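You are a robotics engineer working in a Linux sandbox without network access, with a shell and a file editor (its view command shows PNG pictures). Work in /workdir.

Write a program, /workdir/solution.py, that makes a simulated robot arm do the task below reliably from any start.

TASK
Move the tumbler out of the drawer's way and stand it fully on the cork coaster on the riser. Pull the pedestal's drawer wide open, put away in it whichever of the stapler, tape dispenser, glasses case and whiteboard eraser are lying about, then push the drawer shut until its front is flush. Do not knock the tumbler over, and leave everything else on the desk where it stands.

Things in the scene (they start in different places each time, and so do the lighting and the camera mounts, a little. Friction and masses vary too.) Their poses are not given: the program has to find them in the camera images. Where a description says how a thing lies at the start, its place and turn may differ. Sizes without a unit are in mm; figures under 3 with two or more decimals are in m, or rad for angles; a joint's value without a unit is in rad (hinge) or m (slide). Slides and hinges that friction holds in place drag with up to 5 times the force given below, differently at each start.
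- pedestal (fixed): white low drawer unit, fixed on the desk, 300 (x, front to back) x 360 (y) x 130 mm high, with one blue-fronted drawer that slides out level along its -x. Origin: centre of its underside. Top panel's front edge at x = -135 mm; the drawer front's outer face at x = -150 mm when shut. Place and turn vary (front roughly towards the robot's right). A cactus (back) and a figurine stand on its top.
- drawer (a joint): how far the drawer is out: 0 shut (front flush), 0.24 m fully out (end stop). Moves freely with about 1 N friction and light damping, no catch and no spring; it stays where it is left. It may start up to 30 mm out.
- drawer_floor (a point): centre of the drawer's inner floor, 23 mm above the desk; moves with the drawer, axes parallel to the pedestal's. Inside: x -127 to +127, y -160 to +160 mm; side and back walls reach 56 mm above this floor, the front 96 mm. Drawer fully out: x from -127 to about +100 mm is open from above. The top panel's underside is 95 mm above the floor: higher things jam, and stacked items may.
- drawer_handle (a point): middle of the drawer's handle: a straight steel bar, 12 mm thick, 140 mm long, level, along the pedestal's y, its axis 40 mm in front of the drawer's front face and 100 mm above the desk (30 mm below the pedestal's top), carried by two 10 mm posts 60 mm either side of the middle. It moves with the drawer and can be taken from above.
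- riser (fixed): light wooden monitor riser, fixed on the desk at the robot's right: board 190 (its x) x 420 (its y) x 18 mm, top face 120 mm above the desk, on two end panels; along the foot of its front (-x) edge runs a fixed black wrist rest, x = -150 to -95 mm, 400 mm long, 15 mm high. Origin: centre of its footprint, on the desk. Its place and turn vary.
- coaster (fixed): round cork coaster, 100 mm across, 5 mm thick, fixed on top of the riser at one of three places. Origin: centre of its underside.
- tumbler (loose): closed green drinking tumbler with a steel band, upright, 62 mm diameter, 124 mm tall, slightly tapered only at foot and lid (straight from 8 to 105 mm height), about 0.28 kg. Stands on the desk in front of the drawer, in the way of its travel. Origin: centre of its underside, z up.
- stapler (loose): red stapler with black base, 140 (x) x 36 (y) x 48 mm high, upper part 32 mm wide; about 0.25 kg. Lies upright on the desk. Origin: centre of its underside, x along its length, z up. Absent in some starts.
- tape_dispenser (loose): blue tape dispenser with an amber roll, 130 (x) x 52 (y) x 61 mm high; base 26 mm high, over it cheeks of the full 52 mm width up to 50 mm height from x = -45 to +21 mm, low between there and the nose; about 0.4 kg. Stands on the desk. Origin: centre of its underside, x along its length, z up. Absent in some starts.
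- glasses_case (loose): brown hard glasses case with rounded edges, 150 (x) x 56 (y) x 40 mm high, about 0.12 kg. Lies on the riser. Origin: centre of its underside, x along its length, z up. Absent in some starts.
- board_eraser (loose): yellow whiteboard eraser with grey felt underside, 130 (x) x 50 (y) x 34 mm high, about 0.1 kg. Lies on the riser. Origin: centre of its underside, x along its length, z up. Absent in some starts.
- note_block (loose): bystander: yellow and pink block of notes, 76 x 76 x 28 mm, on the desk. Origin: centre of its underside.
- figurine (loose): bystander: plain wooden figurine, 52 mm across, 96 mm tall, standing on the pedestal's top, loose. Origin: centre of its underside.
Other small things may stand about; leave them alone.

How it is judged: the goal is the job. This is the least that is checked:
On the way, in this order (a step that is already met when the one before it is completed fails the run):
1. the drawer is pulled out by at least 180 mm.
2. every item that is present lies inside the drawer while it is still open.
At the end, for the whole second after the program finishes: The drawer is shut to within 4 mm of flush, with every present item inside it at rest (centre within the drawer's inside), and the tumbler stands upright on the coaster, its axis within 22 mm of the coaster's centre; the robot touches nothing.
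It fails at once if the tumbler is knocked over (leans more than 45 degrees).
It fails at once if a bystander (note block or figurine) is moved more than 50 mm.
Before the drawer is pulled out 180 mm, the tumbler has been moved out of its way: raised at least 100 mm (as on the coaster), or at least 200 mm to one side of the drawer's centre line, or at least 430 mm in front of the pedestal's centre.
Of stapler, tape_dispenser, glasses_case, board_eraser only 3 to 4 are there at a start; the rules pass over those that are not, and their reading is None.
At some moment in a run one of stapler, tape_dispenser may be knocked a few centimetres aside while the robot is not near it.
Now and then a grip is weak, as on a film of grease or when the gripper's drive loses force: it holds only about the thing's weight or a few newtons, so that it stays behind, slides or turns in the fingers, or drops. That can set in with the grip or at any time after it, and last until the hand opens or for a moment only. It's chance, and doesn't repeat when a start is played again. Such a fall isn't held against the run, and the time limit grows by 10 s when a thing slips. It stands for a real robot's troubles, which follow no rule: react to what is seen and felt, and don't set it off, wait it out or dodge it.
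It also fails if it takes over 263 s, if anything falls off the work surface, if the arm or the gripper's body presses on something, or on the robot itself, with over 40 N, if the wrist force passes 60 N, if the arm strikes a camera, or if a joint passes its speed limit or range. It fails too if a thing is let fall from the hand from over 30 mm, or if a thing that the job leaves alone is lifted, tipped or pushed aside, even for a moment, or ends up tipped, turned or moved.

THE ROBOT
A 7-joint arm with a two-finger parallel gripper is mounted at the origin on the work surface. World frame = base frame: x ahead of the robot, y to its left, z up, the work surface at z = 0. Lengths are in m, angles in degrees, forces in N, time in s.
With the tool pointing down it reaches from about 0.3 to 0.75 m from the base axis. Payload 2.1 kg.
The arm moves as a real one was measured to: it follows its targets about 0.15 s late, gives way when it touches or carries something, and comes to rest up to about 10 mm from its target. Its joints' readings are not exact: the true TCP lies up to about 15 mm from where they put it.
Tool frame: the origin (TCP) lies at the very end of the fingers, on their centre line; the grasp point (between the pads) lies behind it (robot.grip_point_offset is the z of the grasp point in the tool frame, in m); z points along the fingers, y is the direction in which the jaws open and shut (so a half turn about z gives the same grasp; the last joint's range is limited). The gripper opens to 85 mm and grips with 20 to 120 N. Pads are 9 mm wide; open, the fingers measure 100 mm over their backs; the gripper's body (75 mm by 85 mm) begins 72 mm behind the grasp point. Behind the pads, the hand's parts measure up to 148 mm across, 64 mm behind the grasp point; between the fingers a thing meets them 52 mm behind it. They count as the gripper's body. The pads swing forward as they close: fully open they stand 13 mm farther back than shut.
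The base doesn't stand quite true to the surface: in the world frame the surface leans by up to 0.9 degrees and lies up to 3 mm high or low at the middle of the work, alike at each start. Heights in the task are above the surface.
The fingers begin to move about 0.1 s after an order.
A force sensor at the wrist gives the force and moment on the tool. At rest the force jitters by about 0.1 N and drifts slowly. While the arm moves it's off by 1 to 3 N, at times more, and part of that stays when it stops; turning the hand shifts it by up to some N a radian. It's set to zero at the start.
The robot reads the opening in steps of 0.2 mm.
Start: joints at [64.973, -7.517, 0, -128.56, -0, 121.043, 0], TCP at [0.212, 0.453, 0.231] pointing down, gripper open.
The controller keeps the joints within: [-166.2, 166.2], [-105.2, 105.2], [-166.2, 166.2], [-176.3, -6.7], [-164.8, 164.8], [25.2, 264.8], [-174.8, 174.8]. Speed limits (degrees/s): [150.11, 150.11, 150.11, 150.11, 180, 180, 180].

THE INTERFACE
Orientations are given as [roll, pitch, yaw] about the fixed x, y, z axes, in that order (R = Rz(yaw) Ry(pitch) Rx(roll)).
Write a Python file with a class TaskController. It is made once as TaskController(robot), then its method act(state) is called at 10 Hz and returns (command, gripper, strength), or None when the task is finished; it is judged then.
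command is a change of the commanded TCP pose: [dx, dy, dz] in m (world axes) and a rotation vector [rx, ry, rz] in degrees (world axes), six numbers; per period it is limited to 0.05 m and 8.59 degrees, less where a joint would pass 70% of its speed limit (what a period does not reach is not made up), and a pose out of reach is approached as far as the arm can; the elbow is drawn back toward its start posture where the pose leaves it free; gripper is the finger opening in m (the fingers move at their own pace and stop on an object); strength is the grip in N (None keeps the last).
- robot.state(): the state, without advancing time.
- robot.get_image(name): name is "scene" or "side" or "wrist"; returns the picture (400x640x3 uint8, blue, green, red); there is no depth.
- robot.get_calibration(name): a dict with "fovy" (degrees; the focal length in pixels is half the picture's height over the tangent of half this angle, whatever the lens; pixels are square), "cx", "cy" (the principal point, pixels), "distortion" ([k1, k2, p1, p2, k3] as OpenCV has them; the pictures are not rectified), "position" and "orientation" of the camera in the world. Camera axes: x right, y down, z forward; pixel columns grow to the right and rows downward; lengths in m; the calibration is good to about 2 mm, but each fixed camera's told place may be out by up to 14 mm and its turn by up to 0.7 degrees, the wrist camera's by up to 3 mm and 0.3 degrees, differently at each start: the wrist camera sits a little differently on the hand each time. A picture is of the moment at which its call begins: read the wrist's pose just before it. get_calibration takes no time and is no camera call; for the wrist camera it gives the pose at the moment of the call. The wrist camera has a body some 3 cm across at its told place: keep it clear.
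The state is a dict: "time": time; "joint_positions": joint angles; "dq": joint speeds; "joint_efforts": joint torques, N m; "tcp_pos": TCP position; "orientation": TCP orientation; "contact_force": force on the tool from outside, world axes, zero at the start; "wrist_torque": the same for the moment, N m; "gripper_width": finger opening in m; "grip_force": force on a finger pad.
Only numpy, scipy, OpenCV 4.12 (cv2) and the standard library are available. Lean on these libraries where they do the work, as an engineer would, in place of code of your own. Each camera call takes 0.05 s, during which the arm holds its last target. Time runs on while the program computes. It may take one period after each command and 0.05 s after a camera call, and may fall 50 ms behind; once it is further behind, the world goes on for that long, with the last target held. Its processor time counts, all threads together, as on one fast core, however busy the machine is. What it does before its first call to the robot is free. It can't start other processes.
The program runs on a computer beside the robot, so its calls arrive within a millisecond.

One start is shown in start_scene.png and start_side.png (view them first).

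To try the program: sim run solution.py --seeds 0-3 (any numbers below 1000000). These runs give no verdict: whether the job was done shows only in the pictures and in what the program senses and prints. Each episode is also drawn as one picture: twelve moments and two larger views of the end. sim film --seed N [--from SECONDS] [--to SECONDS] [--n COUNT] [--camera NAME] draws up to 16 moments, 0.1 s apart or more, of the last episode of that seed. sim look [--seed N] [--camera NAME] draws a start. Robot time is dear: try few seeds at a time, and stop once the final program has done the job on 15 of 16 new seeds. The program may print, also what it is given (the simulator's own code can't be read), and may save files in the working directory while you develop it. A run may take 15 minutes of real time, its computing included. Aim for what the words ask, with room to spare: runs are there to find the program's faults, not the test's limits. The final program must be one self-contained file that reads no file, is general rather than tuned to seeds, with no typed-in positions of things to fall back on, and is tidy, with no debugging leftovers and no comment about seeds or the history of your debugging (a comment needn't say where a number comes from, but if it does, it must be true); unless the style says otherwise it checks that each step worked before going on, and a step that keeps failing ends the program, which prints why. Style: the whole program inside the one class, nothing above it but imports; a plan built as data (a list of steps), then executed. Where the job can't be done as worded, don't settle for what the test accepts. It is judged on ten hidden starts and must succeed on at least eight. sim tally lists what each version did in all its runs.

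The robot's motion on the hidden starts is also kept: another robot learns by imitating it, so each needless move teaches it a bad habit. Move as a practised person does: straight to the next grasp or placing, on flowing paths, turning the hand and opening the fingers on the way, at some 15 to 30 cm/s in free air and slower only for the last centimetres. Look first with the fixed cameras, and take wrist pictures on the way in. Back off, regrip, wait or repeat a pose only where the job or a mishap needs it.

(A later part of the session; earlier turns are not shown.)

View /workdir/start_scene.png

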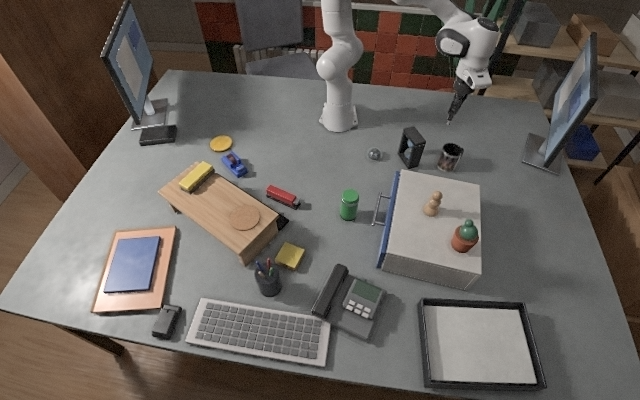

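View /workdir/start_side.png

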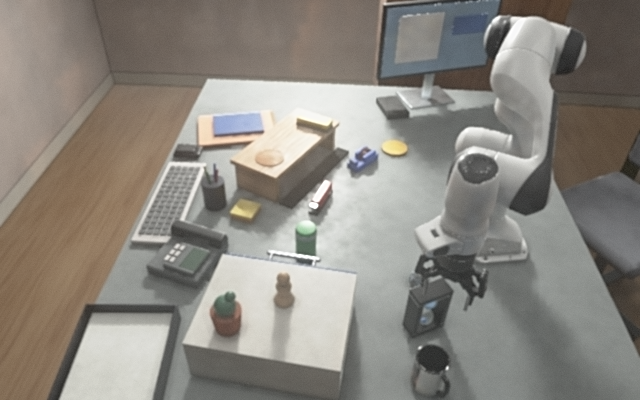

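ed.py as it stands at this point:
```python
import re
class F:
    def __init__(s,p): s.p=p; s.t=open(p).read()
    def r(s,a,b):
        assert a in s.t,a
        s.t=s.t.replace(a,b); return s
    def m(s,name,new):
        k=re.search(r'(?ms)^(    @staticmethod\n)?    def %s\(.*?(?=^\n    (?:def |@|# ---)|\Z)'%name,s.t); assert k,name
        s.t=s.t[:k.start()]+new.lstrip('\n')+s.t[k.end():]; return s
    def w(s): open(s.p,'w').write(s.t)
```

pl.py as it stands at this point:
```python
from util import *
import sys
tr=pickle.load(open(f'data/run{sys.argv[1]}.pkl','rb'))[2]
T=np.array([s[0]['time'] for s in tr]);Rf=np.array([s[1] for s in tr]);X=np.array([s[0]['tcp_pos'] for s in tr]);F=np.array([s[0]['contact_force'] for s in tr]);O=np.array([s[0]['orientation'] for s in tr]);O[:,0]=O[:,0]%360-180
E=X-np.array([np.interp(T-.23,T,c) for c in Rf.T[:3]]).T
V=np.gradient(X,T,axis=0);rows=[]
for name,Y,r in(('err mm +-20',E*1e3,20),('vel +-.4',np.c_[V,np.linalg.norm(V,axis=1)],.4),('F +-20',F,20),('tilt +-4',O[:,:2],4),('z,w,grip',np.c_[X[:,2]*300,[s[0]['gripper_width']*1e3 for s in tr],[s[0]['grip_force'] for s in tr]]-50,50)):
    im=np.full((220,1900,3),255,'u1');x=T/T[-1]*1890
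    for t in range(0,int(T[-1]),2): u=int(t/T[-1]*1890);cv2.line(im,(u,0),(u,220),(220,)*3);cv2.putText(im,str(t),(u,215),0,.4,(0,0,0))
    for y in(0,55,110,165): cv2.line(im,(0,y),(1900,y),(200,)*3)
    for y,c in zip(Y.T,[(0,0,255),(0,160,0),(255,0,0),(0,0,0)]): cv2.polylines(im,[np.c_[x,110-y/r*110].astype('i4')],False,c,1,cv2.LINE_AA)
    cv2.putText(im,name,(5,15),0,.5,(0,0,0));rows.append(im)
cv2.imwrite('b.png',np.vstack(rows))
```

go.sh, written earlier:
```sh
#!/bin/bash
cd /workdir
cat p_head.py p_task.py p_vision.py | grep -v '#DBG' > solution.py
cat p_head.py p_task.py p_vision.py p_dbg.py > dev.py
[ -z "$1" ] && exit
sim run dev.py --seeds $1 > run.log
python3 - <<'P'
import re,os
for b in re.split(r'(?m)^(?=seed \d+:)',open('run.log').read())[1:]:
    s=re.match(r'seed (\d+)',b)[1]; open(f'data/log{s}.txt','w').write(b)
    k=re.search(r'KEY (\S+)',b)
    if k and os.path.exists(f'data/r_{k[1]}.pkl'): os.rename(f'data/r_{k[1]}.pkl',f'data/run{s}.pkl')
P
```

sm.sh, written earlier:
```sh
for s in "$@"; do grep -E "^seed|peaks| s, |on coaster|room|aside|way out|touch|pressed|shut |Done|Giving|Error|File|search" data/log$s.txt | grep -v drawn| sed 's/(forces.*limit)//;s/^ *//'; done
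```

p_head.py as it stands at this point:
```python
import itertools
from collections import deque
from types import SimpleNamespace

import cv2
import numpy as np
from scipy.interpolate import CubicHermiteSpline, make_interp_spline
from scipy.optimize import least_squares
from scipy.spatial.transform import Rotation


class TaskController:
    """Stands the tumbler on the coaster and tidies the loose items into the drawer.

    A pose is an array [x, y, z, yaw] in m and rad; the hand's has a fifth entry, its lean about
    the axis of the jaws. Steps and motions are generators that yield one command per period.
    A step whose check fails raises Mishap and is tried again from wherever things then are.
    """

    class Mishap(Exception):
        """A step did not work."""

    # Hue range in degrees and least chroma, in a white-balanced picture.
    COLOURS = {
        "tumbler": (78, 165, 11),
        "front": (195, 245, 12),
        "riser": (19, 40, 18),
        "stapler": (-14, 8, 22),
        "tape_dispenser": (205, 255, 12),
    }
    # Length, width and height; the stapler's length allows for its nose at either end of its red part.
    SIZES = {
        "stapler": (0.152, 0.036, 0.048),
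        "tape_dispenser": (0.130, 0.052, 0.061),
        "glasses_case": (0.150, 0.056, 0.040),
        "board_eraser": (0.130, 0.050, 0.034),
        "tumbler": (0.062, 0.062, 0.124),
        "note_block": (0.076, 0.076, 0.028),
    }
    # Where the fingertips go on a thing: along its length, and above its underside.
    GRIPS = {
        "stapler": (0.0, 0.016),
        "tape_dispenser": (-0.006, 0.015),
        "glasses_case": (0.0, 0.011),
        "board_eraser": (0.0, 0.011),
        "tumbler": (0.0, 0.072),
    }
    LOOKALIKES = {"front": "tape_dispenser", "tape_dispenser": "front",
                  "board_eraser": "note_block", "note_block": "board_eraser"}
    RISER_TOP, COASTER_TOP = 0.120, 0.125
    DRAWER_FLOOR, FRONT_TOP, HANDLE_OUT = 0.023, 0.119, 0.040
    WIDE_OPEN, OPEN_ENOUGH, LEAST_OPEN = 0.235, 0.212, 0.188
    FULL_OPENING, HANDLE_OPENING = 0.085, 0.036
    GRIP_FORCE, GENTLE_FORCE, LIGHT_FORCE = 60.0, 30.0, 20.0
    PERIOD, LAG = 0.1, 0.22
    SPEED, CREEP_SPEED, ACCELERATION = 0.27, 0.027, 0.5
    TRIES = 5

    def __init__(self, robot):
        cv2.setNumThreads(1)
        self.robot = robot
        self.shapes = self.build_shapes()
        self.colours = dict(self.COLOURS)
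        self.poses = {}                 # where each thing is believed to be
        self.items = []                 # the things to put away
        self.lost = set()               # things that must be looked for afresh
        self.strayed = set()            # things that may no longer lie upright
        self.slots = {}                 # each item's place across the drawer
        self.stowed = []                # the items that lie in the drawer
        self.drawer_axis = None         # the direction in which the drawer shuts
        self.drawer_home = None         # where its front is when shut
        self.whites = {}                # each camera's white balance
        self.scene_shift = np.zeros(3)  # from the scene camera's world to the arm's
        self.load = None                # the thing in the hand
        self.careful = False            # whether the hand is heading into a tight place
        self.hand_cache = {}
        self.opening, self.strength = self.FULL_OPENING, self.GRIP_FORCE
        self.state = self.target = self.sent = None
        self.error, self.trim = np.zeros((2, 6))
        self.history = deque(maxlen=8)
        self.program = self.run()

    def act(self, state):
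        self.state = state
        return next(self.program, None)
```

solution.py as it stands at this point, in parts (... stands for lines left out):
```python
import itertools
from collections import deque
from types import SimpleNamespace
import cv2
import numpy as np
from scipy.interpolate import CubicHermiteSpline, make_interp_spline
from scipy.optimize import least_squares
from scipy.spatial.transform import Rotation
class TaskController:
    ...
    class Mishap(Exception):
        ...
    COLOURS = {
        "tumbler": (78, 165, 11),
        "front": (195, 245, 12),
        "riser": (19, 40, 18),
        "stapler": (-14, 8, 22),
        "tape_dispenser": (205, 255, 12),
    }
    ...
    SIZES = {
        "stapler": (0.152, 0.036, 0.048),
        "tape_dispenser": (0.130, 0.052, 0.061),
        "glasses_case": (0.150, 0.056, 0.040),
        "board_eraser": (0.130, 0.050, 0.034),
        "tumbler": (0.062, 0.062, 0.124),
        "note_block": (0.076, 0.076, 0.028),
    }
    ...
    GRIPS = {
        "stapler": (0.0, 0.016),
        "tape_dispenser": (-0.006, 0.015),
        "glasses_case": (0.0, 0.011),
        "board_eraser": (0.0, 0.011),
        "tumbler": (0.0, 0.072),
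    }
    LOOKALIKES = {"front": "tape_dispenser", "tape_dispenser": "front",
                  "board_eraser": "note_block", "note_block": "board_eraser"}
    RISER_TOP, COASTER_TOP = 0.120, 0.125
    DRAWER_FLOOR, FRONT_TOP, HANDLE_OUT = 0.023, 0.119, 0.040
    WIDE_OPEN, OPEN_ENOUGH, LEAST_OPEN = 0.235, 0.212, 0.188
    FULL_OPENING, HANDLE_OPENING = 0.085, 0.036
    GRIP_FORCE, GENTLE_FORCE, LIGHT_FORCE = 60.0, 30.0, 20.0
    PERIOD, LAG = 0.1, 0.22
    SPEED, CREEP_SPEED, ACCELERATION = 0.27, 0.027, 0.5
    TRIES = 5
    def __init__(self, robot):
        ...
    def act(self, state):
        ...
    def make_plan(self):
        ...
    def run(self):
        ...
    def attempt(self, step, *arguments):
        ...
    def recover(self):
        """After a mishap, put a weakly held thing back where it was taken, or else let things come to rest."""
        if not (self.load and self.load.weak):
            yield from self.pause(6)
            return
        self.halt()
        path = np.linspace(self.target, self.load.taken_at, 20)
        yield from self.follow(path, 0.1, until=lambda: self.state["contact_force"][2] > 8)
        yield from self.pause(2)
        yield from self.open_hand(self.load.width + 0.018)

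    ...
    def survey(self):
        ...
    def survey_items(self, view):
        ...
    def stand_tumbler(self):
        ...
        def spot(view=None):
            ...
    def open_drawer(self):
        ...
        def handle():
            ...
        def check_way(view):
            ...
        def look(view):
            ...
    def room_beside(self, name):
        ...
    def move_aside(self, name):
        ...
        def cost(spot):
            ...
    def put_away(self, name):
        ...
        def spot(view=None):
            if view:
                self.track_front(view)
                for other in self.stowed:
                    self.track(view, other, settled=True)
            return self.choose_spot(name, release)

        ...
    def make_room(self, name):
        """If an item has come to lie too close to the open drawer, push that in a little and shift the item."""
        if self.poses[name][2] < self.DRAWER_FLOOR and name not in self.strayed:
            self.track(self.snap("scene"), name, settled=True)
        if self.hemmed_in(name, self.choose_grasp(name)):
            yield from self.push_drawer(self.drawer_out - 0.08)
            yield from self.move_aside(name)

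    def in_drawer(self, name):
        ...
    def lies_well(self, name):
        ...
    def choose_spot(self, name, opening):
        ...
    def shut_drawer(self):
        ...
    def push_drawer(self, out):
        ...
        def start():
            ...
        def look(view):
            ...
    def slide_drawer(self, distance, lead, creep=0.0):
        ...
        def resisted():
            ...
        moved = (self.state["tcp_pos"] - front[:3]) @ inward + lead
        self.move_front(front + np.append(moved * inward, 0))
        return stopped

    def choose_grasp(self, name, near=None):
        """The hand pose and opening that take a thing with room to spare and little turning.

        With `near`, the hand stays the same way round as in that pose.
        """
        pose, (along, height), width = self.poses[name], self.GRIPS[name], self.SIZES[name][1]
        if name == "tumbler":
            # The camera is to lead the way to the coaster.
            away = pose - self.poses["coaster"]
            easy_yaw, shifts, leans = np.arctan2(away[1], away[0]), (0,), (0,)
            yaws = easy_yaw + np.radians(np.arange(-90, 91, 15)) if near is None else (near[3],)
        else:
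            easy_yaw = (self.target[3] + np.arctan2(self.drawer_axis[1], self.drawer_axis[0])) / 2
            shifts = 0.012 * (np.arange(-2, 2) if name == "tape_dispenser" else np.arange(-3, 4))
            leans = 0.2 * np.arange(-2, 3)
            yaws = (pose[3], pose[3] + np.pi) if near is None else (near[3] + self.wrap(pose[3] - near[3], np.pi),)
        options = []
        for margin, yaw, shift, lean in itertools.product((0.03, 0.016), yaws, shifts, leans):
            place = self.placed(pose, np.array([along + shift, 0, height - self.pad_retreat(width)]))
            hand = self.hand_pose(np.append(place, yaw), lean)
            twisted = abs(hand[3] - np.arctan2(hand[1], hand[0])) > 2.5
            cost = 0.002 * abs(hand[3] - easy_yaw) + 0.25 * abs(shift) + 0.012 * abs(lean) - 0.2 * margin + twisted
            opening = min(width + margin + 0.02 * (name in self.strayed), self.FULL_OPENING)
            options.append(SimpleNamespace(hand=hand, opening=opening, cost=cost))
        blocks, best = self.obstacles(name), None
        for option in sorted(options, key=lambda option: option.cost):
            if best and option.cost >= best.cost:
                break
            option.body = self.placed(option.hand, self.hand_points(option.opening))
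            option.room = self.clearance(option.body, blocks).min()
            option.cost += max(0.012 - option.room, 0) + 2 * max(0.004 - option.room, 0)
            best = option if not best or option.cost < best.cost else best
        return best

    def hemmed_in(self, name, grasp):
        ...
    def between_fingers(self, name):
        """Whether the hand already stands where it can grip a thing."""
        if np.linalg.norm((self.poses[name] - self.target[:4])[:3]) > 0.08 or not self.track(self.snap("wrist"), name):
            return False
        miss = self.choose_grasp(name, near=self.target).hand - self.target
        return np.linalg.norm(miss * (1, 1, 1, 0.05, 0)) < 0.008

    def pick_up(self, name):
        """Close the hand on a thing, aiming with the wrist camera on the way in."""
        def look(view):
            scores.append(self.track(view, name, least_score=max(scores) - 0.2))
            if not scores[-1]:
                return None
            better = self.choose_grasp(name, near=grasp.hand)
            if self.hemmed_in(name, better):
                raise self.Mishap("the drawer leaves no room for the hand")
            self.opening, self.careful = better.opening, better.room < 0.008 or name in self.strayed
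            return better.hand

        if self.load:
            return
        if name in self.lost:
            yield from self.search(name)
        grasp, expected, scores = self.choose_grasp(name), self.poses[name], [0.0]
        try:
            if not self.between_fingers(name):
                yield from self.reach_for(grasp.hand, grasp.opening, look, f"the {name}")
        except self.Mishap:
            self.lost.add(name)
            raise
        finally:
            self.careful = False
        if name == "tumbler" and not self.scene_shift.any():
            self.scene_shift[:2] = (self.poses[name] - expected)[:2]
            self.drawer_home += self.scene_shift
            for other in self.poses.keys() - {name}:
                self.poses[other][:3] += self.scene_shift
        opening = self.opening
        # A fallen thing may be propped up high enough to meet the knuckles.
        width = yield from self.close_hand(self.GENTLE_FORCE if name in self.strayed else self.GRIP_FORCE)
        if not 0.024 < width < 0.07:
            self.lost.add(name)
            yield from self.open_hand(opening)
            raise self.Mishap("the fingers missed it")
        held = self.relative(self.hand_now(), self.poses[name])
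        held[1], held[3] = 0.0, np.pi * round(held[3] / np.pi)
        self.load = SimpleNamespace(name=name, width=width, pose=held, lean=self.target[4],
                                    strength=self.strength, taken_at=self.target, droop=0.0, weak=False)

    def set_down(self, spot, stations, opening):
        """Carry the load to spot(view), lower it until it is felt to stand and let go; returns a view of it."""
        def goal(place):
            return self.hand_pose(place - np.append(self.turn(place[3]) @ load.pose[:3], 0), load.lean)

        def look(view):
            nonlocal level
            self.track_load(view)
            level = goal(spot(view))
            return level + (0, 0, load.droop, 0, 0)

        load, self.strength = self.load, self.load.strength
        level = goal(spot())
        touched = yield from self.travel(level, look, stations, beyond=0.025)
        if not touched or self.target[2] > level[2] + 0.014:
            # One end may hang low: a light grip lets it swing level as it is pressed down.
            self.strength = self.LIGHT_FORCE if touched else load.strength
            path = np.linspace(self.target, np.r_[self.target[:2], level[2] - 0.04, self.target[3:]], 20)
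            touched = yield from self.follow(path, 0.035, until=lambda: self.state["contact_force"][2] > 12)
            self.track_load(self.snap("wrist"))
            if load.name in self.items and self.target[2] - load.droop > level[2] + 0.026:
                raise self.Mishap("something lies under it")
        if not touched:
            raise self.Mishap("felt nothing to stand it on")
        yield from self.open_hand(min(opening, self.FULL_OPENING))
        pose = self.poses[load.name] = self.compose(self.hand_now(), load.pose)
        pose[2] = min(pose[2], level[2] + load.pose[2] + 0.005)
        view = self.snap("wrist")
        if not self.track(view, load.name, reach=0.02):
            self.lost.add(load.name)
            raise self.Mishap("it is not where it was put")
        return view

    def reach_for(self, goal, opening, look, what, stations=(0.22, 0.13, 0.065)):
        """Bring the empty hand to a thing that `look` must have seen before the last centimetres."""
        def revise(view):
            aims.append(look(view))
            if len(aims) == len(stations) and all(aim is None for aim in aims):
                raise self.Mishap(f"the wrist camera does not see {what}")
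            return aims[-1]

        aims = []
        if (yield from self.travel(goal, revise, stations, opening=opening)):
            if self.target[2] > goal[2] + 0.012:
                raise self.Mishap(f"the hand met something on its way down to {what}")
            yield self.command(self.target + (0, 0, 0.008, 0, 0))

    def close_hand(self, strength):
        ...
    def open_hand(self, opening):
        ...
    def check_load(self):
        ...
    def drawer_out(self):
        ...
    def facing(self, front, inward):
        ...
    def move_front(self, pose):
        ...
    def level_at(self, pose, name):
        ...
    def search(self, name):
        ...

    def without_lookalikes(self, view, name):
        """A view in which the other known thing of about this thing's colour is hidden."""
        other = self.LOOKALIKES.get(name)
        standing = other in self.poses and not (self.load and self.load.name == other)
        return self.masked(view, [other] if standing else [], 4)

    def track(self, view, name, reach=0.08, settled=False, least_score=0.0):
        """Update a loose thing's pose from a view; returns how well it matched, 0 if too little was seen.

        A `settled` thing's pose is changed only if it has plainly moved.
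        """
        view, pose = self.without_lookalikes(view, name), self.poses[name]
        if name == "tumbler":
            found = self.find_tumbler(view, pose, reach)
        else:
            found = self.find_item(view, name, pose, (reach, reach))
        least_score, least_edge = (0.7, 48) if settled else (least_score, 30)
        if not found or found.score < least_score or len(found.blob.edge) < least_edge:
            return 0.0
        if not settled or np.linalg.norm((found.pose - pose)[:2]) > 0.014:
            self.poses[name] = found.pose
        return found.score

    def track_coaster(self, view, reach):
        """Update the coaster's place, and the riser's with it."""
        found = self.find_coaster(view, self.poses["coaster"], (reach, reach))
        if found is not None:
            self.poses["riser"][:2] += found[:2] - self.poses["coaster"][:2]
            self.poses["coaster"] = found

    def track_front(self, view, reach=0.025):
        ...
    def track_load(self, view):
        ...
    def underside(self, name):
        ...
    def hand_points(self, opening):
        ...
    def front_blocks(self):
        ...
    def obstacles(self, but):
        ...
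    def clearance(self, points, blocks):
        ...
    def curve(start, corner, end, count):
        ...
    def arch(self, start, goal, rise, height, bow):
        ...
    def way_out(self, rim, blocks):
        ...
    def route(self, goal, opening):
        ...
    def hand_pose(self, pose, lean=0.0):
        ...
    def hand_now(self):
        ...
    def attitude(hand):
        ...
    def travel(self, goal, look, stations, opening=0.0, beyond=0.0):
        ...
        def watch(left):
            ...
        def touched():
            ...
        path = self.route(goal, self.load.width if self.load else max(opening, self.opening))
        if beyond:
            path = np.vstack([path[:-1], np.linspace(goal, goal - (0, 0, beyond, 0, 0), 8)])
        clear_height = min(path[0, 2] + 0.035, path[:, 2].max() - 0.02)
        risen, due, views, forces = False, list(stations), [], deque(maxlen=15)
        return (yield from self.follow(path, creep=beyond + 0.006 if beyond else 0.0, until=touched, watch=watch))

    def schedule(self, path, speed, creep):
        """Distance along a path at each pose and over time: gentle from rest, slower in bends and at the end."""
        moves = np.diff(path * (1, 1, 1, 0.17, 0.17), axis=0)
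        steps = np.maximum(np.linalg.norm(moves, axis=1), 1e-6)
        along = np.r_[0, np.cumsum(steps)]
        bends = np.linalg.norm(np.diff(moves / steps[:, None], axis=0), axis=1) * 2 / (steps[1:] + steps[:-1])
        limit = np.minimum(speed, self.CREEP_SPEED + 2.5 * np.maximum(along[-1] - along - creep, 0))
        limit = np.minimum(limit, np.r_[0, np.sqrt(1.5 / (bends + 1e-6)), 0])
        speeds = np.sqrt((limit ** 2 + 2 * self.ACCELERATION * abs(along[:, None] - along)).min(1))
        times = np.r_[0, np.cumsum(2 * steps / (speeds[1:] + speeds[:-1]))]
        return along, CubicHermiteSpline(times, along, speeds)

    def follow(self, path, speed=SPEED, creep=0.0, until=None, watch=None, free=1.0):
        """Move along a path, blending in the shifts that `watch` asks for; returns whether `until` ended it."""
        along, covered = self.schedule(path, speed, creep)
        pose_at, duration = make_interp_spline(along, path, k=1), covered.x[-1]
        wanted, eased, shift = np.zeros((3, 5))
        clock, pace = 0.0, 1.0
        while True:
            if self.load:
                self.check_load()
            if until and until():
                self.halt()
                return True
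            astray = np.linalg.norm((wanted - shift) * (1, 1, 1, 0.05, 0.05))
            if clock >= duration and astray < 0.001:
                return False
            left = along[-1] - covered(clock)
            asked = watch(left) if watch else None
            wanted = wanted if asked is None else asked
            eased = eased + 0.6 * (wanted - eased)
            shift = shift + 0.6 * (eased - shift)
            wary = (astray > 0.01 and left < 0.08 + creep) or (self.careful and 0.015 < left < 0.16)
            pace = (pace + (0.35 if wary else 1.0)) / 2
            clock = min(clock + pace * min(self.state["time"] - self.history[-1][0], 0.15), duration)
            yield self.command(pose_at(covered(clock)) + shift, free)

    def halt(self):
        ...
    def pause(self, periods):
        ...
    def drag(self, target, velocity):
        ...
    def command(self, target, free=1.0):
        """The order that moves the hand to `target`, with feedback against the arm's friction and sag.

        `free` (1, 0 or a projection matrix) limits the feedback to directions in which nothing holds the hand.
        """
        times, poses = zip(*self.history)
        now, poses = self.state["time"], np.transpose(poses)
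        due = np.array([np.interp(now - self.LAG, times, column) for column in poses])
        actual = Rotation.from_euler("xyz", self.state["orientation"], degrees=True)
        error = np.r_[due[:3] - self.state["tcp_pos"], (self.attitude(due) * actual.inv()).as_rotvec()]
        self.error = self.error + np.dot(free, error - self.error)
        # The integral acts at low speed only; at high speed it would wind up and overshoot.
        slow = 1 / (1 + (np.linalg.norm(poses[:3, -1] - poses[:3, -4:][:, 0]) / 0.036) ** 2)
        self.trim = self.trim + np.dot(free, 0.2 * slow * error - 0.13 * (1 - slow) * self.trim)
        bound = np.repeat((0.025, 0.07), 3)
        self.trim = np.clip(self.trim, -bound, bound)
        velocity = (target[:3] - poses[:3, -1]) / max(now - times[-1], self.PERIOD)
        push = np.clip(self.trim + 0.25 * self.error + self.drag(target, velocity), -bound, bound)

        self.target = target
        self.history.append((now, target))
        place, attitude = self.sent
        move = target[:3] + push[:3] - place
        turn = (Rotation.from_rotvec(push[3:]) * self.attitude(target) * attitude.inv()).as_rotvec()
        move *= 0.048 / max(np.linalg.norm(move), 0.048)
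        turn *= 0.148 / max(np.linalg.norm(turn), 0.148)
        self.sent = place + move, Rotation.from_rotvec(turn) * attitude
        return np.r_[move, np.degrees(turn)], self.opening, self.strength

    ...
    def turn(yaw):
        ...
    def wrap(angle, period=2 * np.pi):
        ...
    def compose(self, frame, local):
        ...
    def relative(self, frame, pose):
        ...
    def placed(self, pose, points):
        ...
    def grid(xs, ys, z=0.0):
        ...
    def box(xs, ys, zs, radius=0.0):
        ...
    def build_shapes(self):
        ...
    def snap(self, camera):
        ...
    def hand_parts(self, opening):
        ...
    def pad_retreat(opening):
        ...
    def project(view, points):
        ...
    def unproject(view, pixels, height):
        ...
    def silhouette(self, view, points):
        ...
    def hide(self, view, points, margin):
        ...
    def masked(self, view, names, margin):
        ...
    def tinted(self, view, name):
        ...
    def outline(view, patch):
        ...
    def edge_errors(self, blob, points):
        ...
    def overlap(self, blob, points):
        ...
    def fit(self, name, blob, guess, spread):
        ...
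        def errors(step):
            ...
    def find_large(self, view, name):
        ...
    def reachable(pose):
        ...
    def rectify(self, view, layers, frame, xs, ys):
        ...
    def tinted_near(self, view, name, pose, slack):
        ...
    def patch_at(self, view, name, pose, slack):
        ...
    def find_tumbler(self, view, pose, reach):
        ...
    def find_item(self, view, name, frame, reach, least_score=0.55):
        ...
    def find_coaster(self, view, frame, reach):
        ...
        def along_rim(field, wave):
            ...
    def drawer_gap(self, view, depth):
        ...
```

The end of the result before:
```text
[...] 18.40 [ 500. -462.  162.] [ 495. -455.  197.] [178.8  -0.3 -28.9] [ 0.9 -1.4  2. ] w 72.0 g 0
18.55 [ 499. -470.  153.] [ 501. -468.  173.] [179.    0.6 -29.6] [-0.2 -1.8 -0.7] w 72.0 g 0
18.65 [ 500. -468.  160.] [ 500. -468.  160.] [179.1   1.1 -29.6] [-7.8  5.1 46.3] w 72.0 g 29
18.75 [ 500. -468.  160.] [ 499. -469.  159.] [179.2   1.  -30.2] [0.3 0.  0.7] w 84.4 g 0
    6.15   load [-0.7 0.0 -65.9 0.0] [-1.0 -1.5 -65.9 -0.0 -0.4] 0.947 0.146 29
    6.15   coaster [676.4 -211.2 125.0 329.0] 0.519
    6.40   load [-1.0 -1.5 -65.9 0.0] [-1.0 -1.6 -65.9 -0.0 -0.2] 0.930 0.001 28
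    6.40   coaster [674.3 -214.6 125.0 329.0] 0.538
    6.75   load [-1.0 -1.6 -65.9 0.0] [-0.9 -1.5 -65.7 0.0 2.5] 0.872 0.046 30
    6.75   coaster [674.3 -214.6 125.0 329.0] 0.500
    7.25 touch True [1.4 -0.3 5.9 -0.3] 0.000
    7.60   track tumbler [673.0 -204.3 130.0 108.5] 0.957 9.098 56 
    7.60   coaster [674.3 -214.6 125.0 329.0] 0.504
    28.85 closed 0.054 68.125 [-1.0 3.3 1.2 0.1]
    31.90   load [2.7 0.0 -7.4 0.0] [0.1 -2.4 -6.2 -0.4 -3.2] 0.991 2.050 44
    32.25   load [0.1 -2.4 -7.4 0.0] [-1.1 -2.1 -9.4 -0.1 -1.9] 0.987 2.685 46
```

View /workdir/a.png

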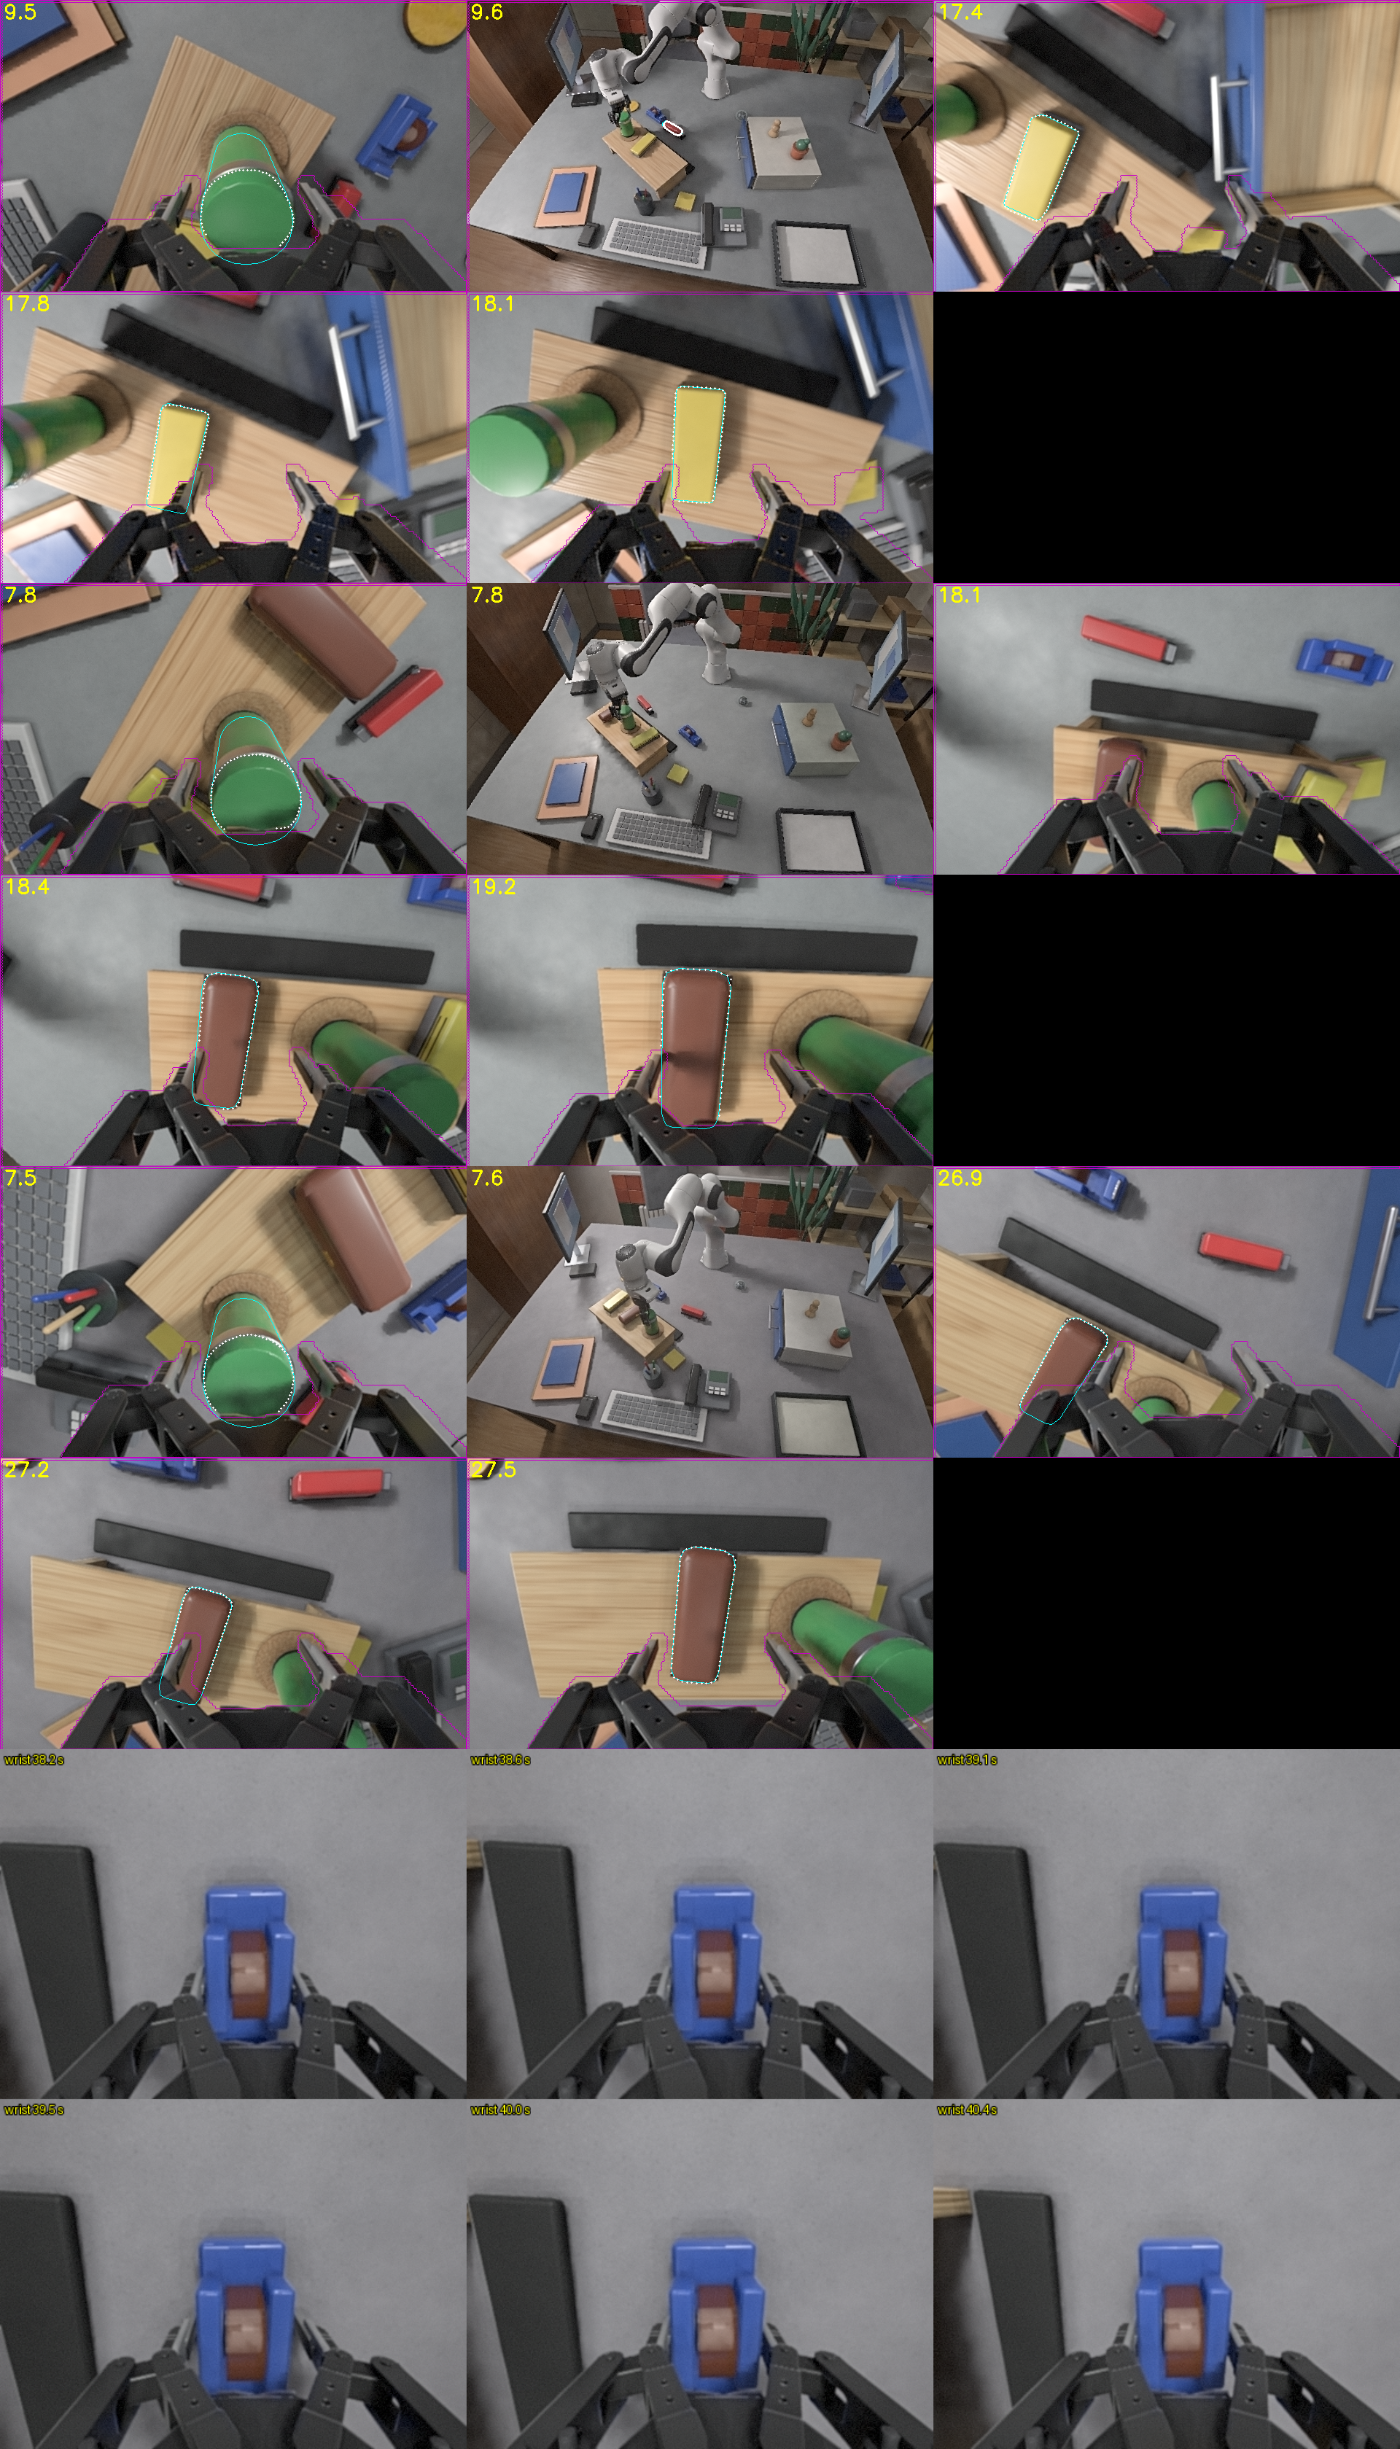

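```bash
cd /workdir; python3 - <<'E'
from ed import F
t=F('p_task.py')
t.r('''        self.halt()
        path = np.linspace(self.target, self.load.taken_at, 20)
        yield from self.follow(path, 0.1, until=lambda: self.state["contact_force"][2] > 8)
        yield from self.pause(2)
''','''        yield from self.lower_to(self.load.taken_at, 4.0)
''')
t.r('''            path = np.linspace(self.target, np.r_[self.target[:2], level[2] - 0.04, self.target[3:]], 20)
            touched = yield from self.follow(path, 0.035, until=lambda: self.state["contact_force"][2] > 12)
''','''            touched = yield from self.lower_to(np.r_[self.target[:2], level[2] - 0.04, self.target[3:]], 12.0)
''')
t.r('''    def schedule(''','''    def lower_to(self, goal, force):
        """Move slowly straight to a goal close by; returns whether an upward `force` ended the move."""
        def borne():
            return self.state["time"] > under_way and self.state["contact_force"][2] > force

        under_way = self.state["time"] + self.LAG
        return (yield from self.follow(np.linspace(self.target, goal, 20), 0.04, until=borne))

    def schedule(''')
t.r("With `near`, the hand stays the same way round as in that pose.","With `near`, the hand stays the same way round as in that pose and keeps its lean.")
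t.r("leans = 0.2 * np.arange(-2, 3)","leans = 0.2 * np.arange(-2, 3) if near is None else (near[4],)").r("0.012 * abs(lean)","0.02 * abs(lean)")
t.r("(1, 1, 1, 0.17, 0.17)","(1, 1, 1, 0.17, 0.5)")
t.r('''        """Whether the hand already stands where it can grip a thing."""''','''        """Whether the fingers already stand on either side of a thing."""''').r("miss * (1, 1, 1, 0.05, 0)) < 0.008","miss * (1, 1, 0.25, 0.05, 0)) < 0.012")
t.r('''            if not self.between_fingers(name):
                yield from self.reach_for(grasp.hand, grasp.opening, look, f"the {name}")
''','''            if self.between_fingers(name):
                yield from self.lower_to(self.choose_grasp(name, near=self.target).hand, 6.0)
            else:
                wide = min(self.SIZES[name][1] + 0.03, self.FULL_OPENING)
                yield from self.reach_for(grasp.hand, max(grasp.opening, wide), look, f"the {name}")
''')
t.r('''            if not scores[-1]:
''','''            if not scores[-1]:
                self.careful = self.careful or not any(scores)
''')
t.r('''            if self.hemmed_in(name, better):
                raise self.Mishap("the drawer leaves no room for the hand")
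''','''            if self.hemmed_in(name, better) or better.room < 0 < grasp.room:
                raise self.Mishap("it lies where the hand has no room as planned")
''')
t.r("reach=0.08, settled=False, least_score=0.0)","reach=0.08, settled=False, least_score=0.0, least_edge=30)").r("        least_score, least_edge = (0.7, 48) if settled else (least_score, 30)\n","")
t.r("other, settled=True)","other, settled=True, least_score=0.7, least_edge=48)").r("name, settled=True)","name, settled=True, least_score=0.7, least_edge=48)").r("load.name, reach=0.02)","load.name, reach=0.02, settled=True)")
t.r('''place, and the riser's with it."""''','''place, and with it the riser's and that of the items on it."""''').r('''            self.poses["riser"][:2] += found[:2] - self.poses["coaster"][:2]
''','''            for name in ["riser"] + [name for name in self.items if self.poses[name][2] > 0.1]:
                self.poses[name][:2] += found[:2] - self.poses["coaster"][:2]
''')
t.r('''        bound = np.repeat((0.025, 0.07), 3)
        self.trim = np.clip(self.trim, -bound, bound)
''','''        # More trim than friction explains means that an order was cut short: the surplus is ordered for good.
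        usual, bound = np.repeat((0.008, 0.035), 3), np.repeat((0.025, 0.07), 3)
        surplus = self.trim - np.clip(self.trim, -usual, usual)
        self.trim = self.trim - surplus
''').r('''        place, attitude = self.sent
''','''        place, attitude = self.sent[0] - surplus[:3], Rotation.from_rotvec(-surplus[3:]) * self.sent[1]
''')
t.r("(0.22, 0.13, 0.065)","(0.23, 0.14, 0.075)")
t.w()
F('p_head.py').r("# whether the hand is heading into a tight place","# whether the hand is heading for a tight or as yet unseen place").w()
E
./go.sh 2001,2005,2006,97,80; bash sm.sh 2001 2005 2006 97 80;  python3 pl.py 97
```

View /workdir/b.png

```text
seed 2001: ran (47.64 s, 0.24 s of it while the program computed)
peaks : {'wrist_N': 16.52, 'joint_speed': 0.43}
7.77 touch True [2.3 -1.5 10.3 -0.4] 0.000
8.12 on coaster [0.1 -2.6]
12.52 room 0.301 0.235 True
18.2 s, put_away board_eraser: the grip on the board_eraser is weak
23.12 touch True [-0.5 -0.1 -0.9 0.2] 0.000
31.67 touch True [-0.9 0.4 -4.2 0.0] 0.000
39.12 touch True [-0.2 -0.2 -1.8 -0.0] 0.000
46.27 shut True -0.005 0.000
Done: the tumbler is on the coaster and the drawer is shut on tape_dispenser, board_eraser, stapler
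seed 2005: ran (61.63 s, 0.18 s of it while the program computed)
peaks : {'wrist_N': 17.62, 'joint_speed': 0.39}
7.33 touch True [1.3 0.0 7.1 0.1] 0.000
7.68 on coaster [0.1 0.6]
12.68 room 0.378 0.235 True
25.73 touch True [-0.2 -1.2 -3.1 0.3] 0.000
35.33 touch True [-0.4 -0.2 -1.0 0.3] 0.000
45.68 touch True [0.1 -0.2 -5.2 -0.1] 0.000
53.23 touch True [-0.0 0.3 -3.7 0.0] 0.000
60.28 shut True 0.001 0.000
Done: the tumbler is on the coaster and the drawer is shut on tape_dispenser, board_eraser, glasses_case, stapler
seed 2006: ran (58.87 s, 0.22 s of it while the program computed)
peaks : {'wrist_N': 14.64, 'joint_speed': 0.4}
7.24 touch True [1.4 -0.3 5.9 -0.3] 0.000
7.59 on coaster [1.2 3.2]
12.19 room 0.346 0.235 True
23.84 touch True [-0.9 0.7 -3.5 0.1] 0.000
33.74 touch True [0.1 -0.8 -1.5 0.4] 0.000
43.09 touch True [0.1 0.8 -5.4 0.0] 0.000
50.44 touch True [-0.3 0.3 -1.7 -0.2] 0.000
57.49 shut True -0.001 0.000
Done: the tumbler is on the coaster and the drawer is shut on tape_dispenser, board_eraser, glasses_case, stapler
seed 97: ran (66.69 s, 0.34 s of it while the program computed)
peaks : {'wrist_N': 14.94, 'joint_speed': 0.49}
8.46 touch True [1.8 -1.7 5.4 -0.4] 0.000
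8.81 on coaster [1.9 0.7]
8.91 aside stapler [476.5 -31.4 0.0 434.6] [405.2 -110.3 0.0 434.6] 0.106
15.24 touch True [1.6 0.0 0.4 -0.1] 0.000
19.14 room 0.323 0.235 True
31.99 touch True [-0.4 -0.5 -2.5 0.2] 0.000
40.79 touch True [-0.2 -2.9 2.6 0.1] 0.000
49.64 touch True [-0.9 0.6 -4.8 0.1] 0.000
53.3 s, put_away stapler: the grip on the stapler is weak
58.39 touch True [-2.7 -2.9 -0.9 -0.1] 0.000
65.34 shut True 0.002 0.000
Done: the tumbler is on the coaster and the drawer is shut on tape_dispenser, board_eraser, glasses_case, stapler
seed 80: ran (58.88 s, 0.17 s of it while the program computed)
peaks : {'wrist_N': 16.3, 'joint_speed': 0.47}
4.7 s, stand_tumbler: the grip on the tumbler is weak
10.28 touch True [1.8 -1.2 6.7 -0.4] 0.000
10.62 on coaster [3.0 2.5]
15.43 room 0.248 0.228 True
25.57 touch True [-0.6 -1.3 -0.1 0.7] 0.000
33.98 touch True [0.3 -0.9 0.6 -0.2] 0.000
42.92 touch True [-2.7 -1.6 -2.4 -0.1] 0.000
50.38 touch True [-3.6 -0.2 -1.4 0.1] 0.000
57.52 shut True -0.003 0.000
Done: the tumbler is on the coaster and the drawer is shut on tape_dispenser, board_eraser, glasses_case, stapler
```

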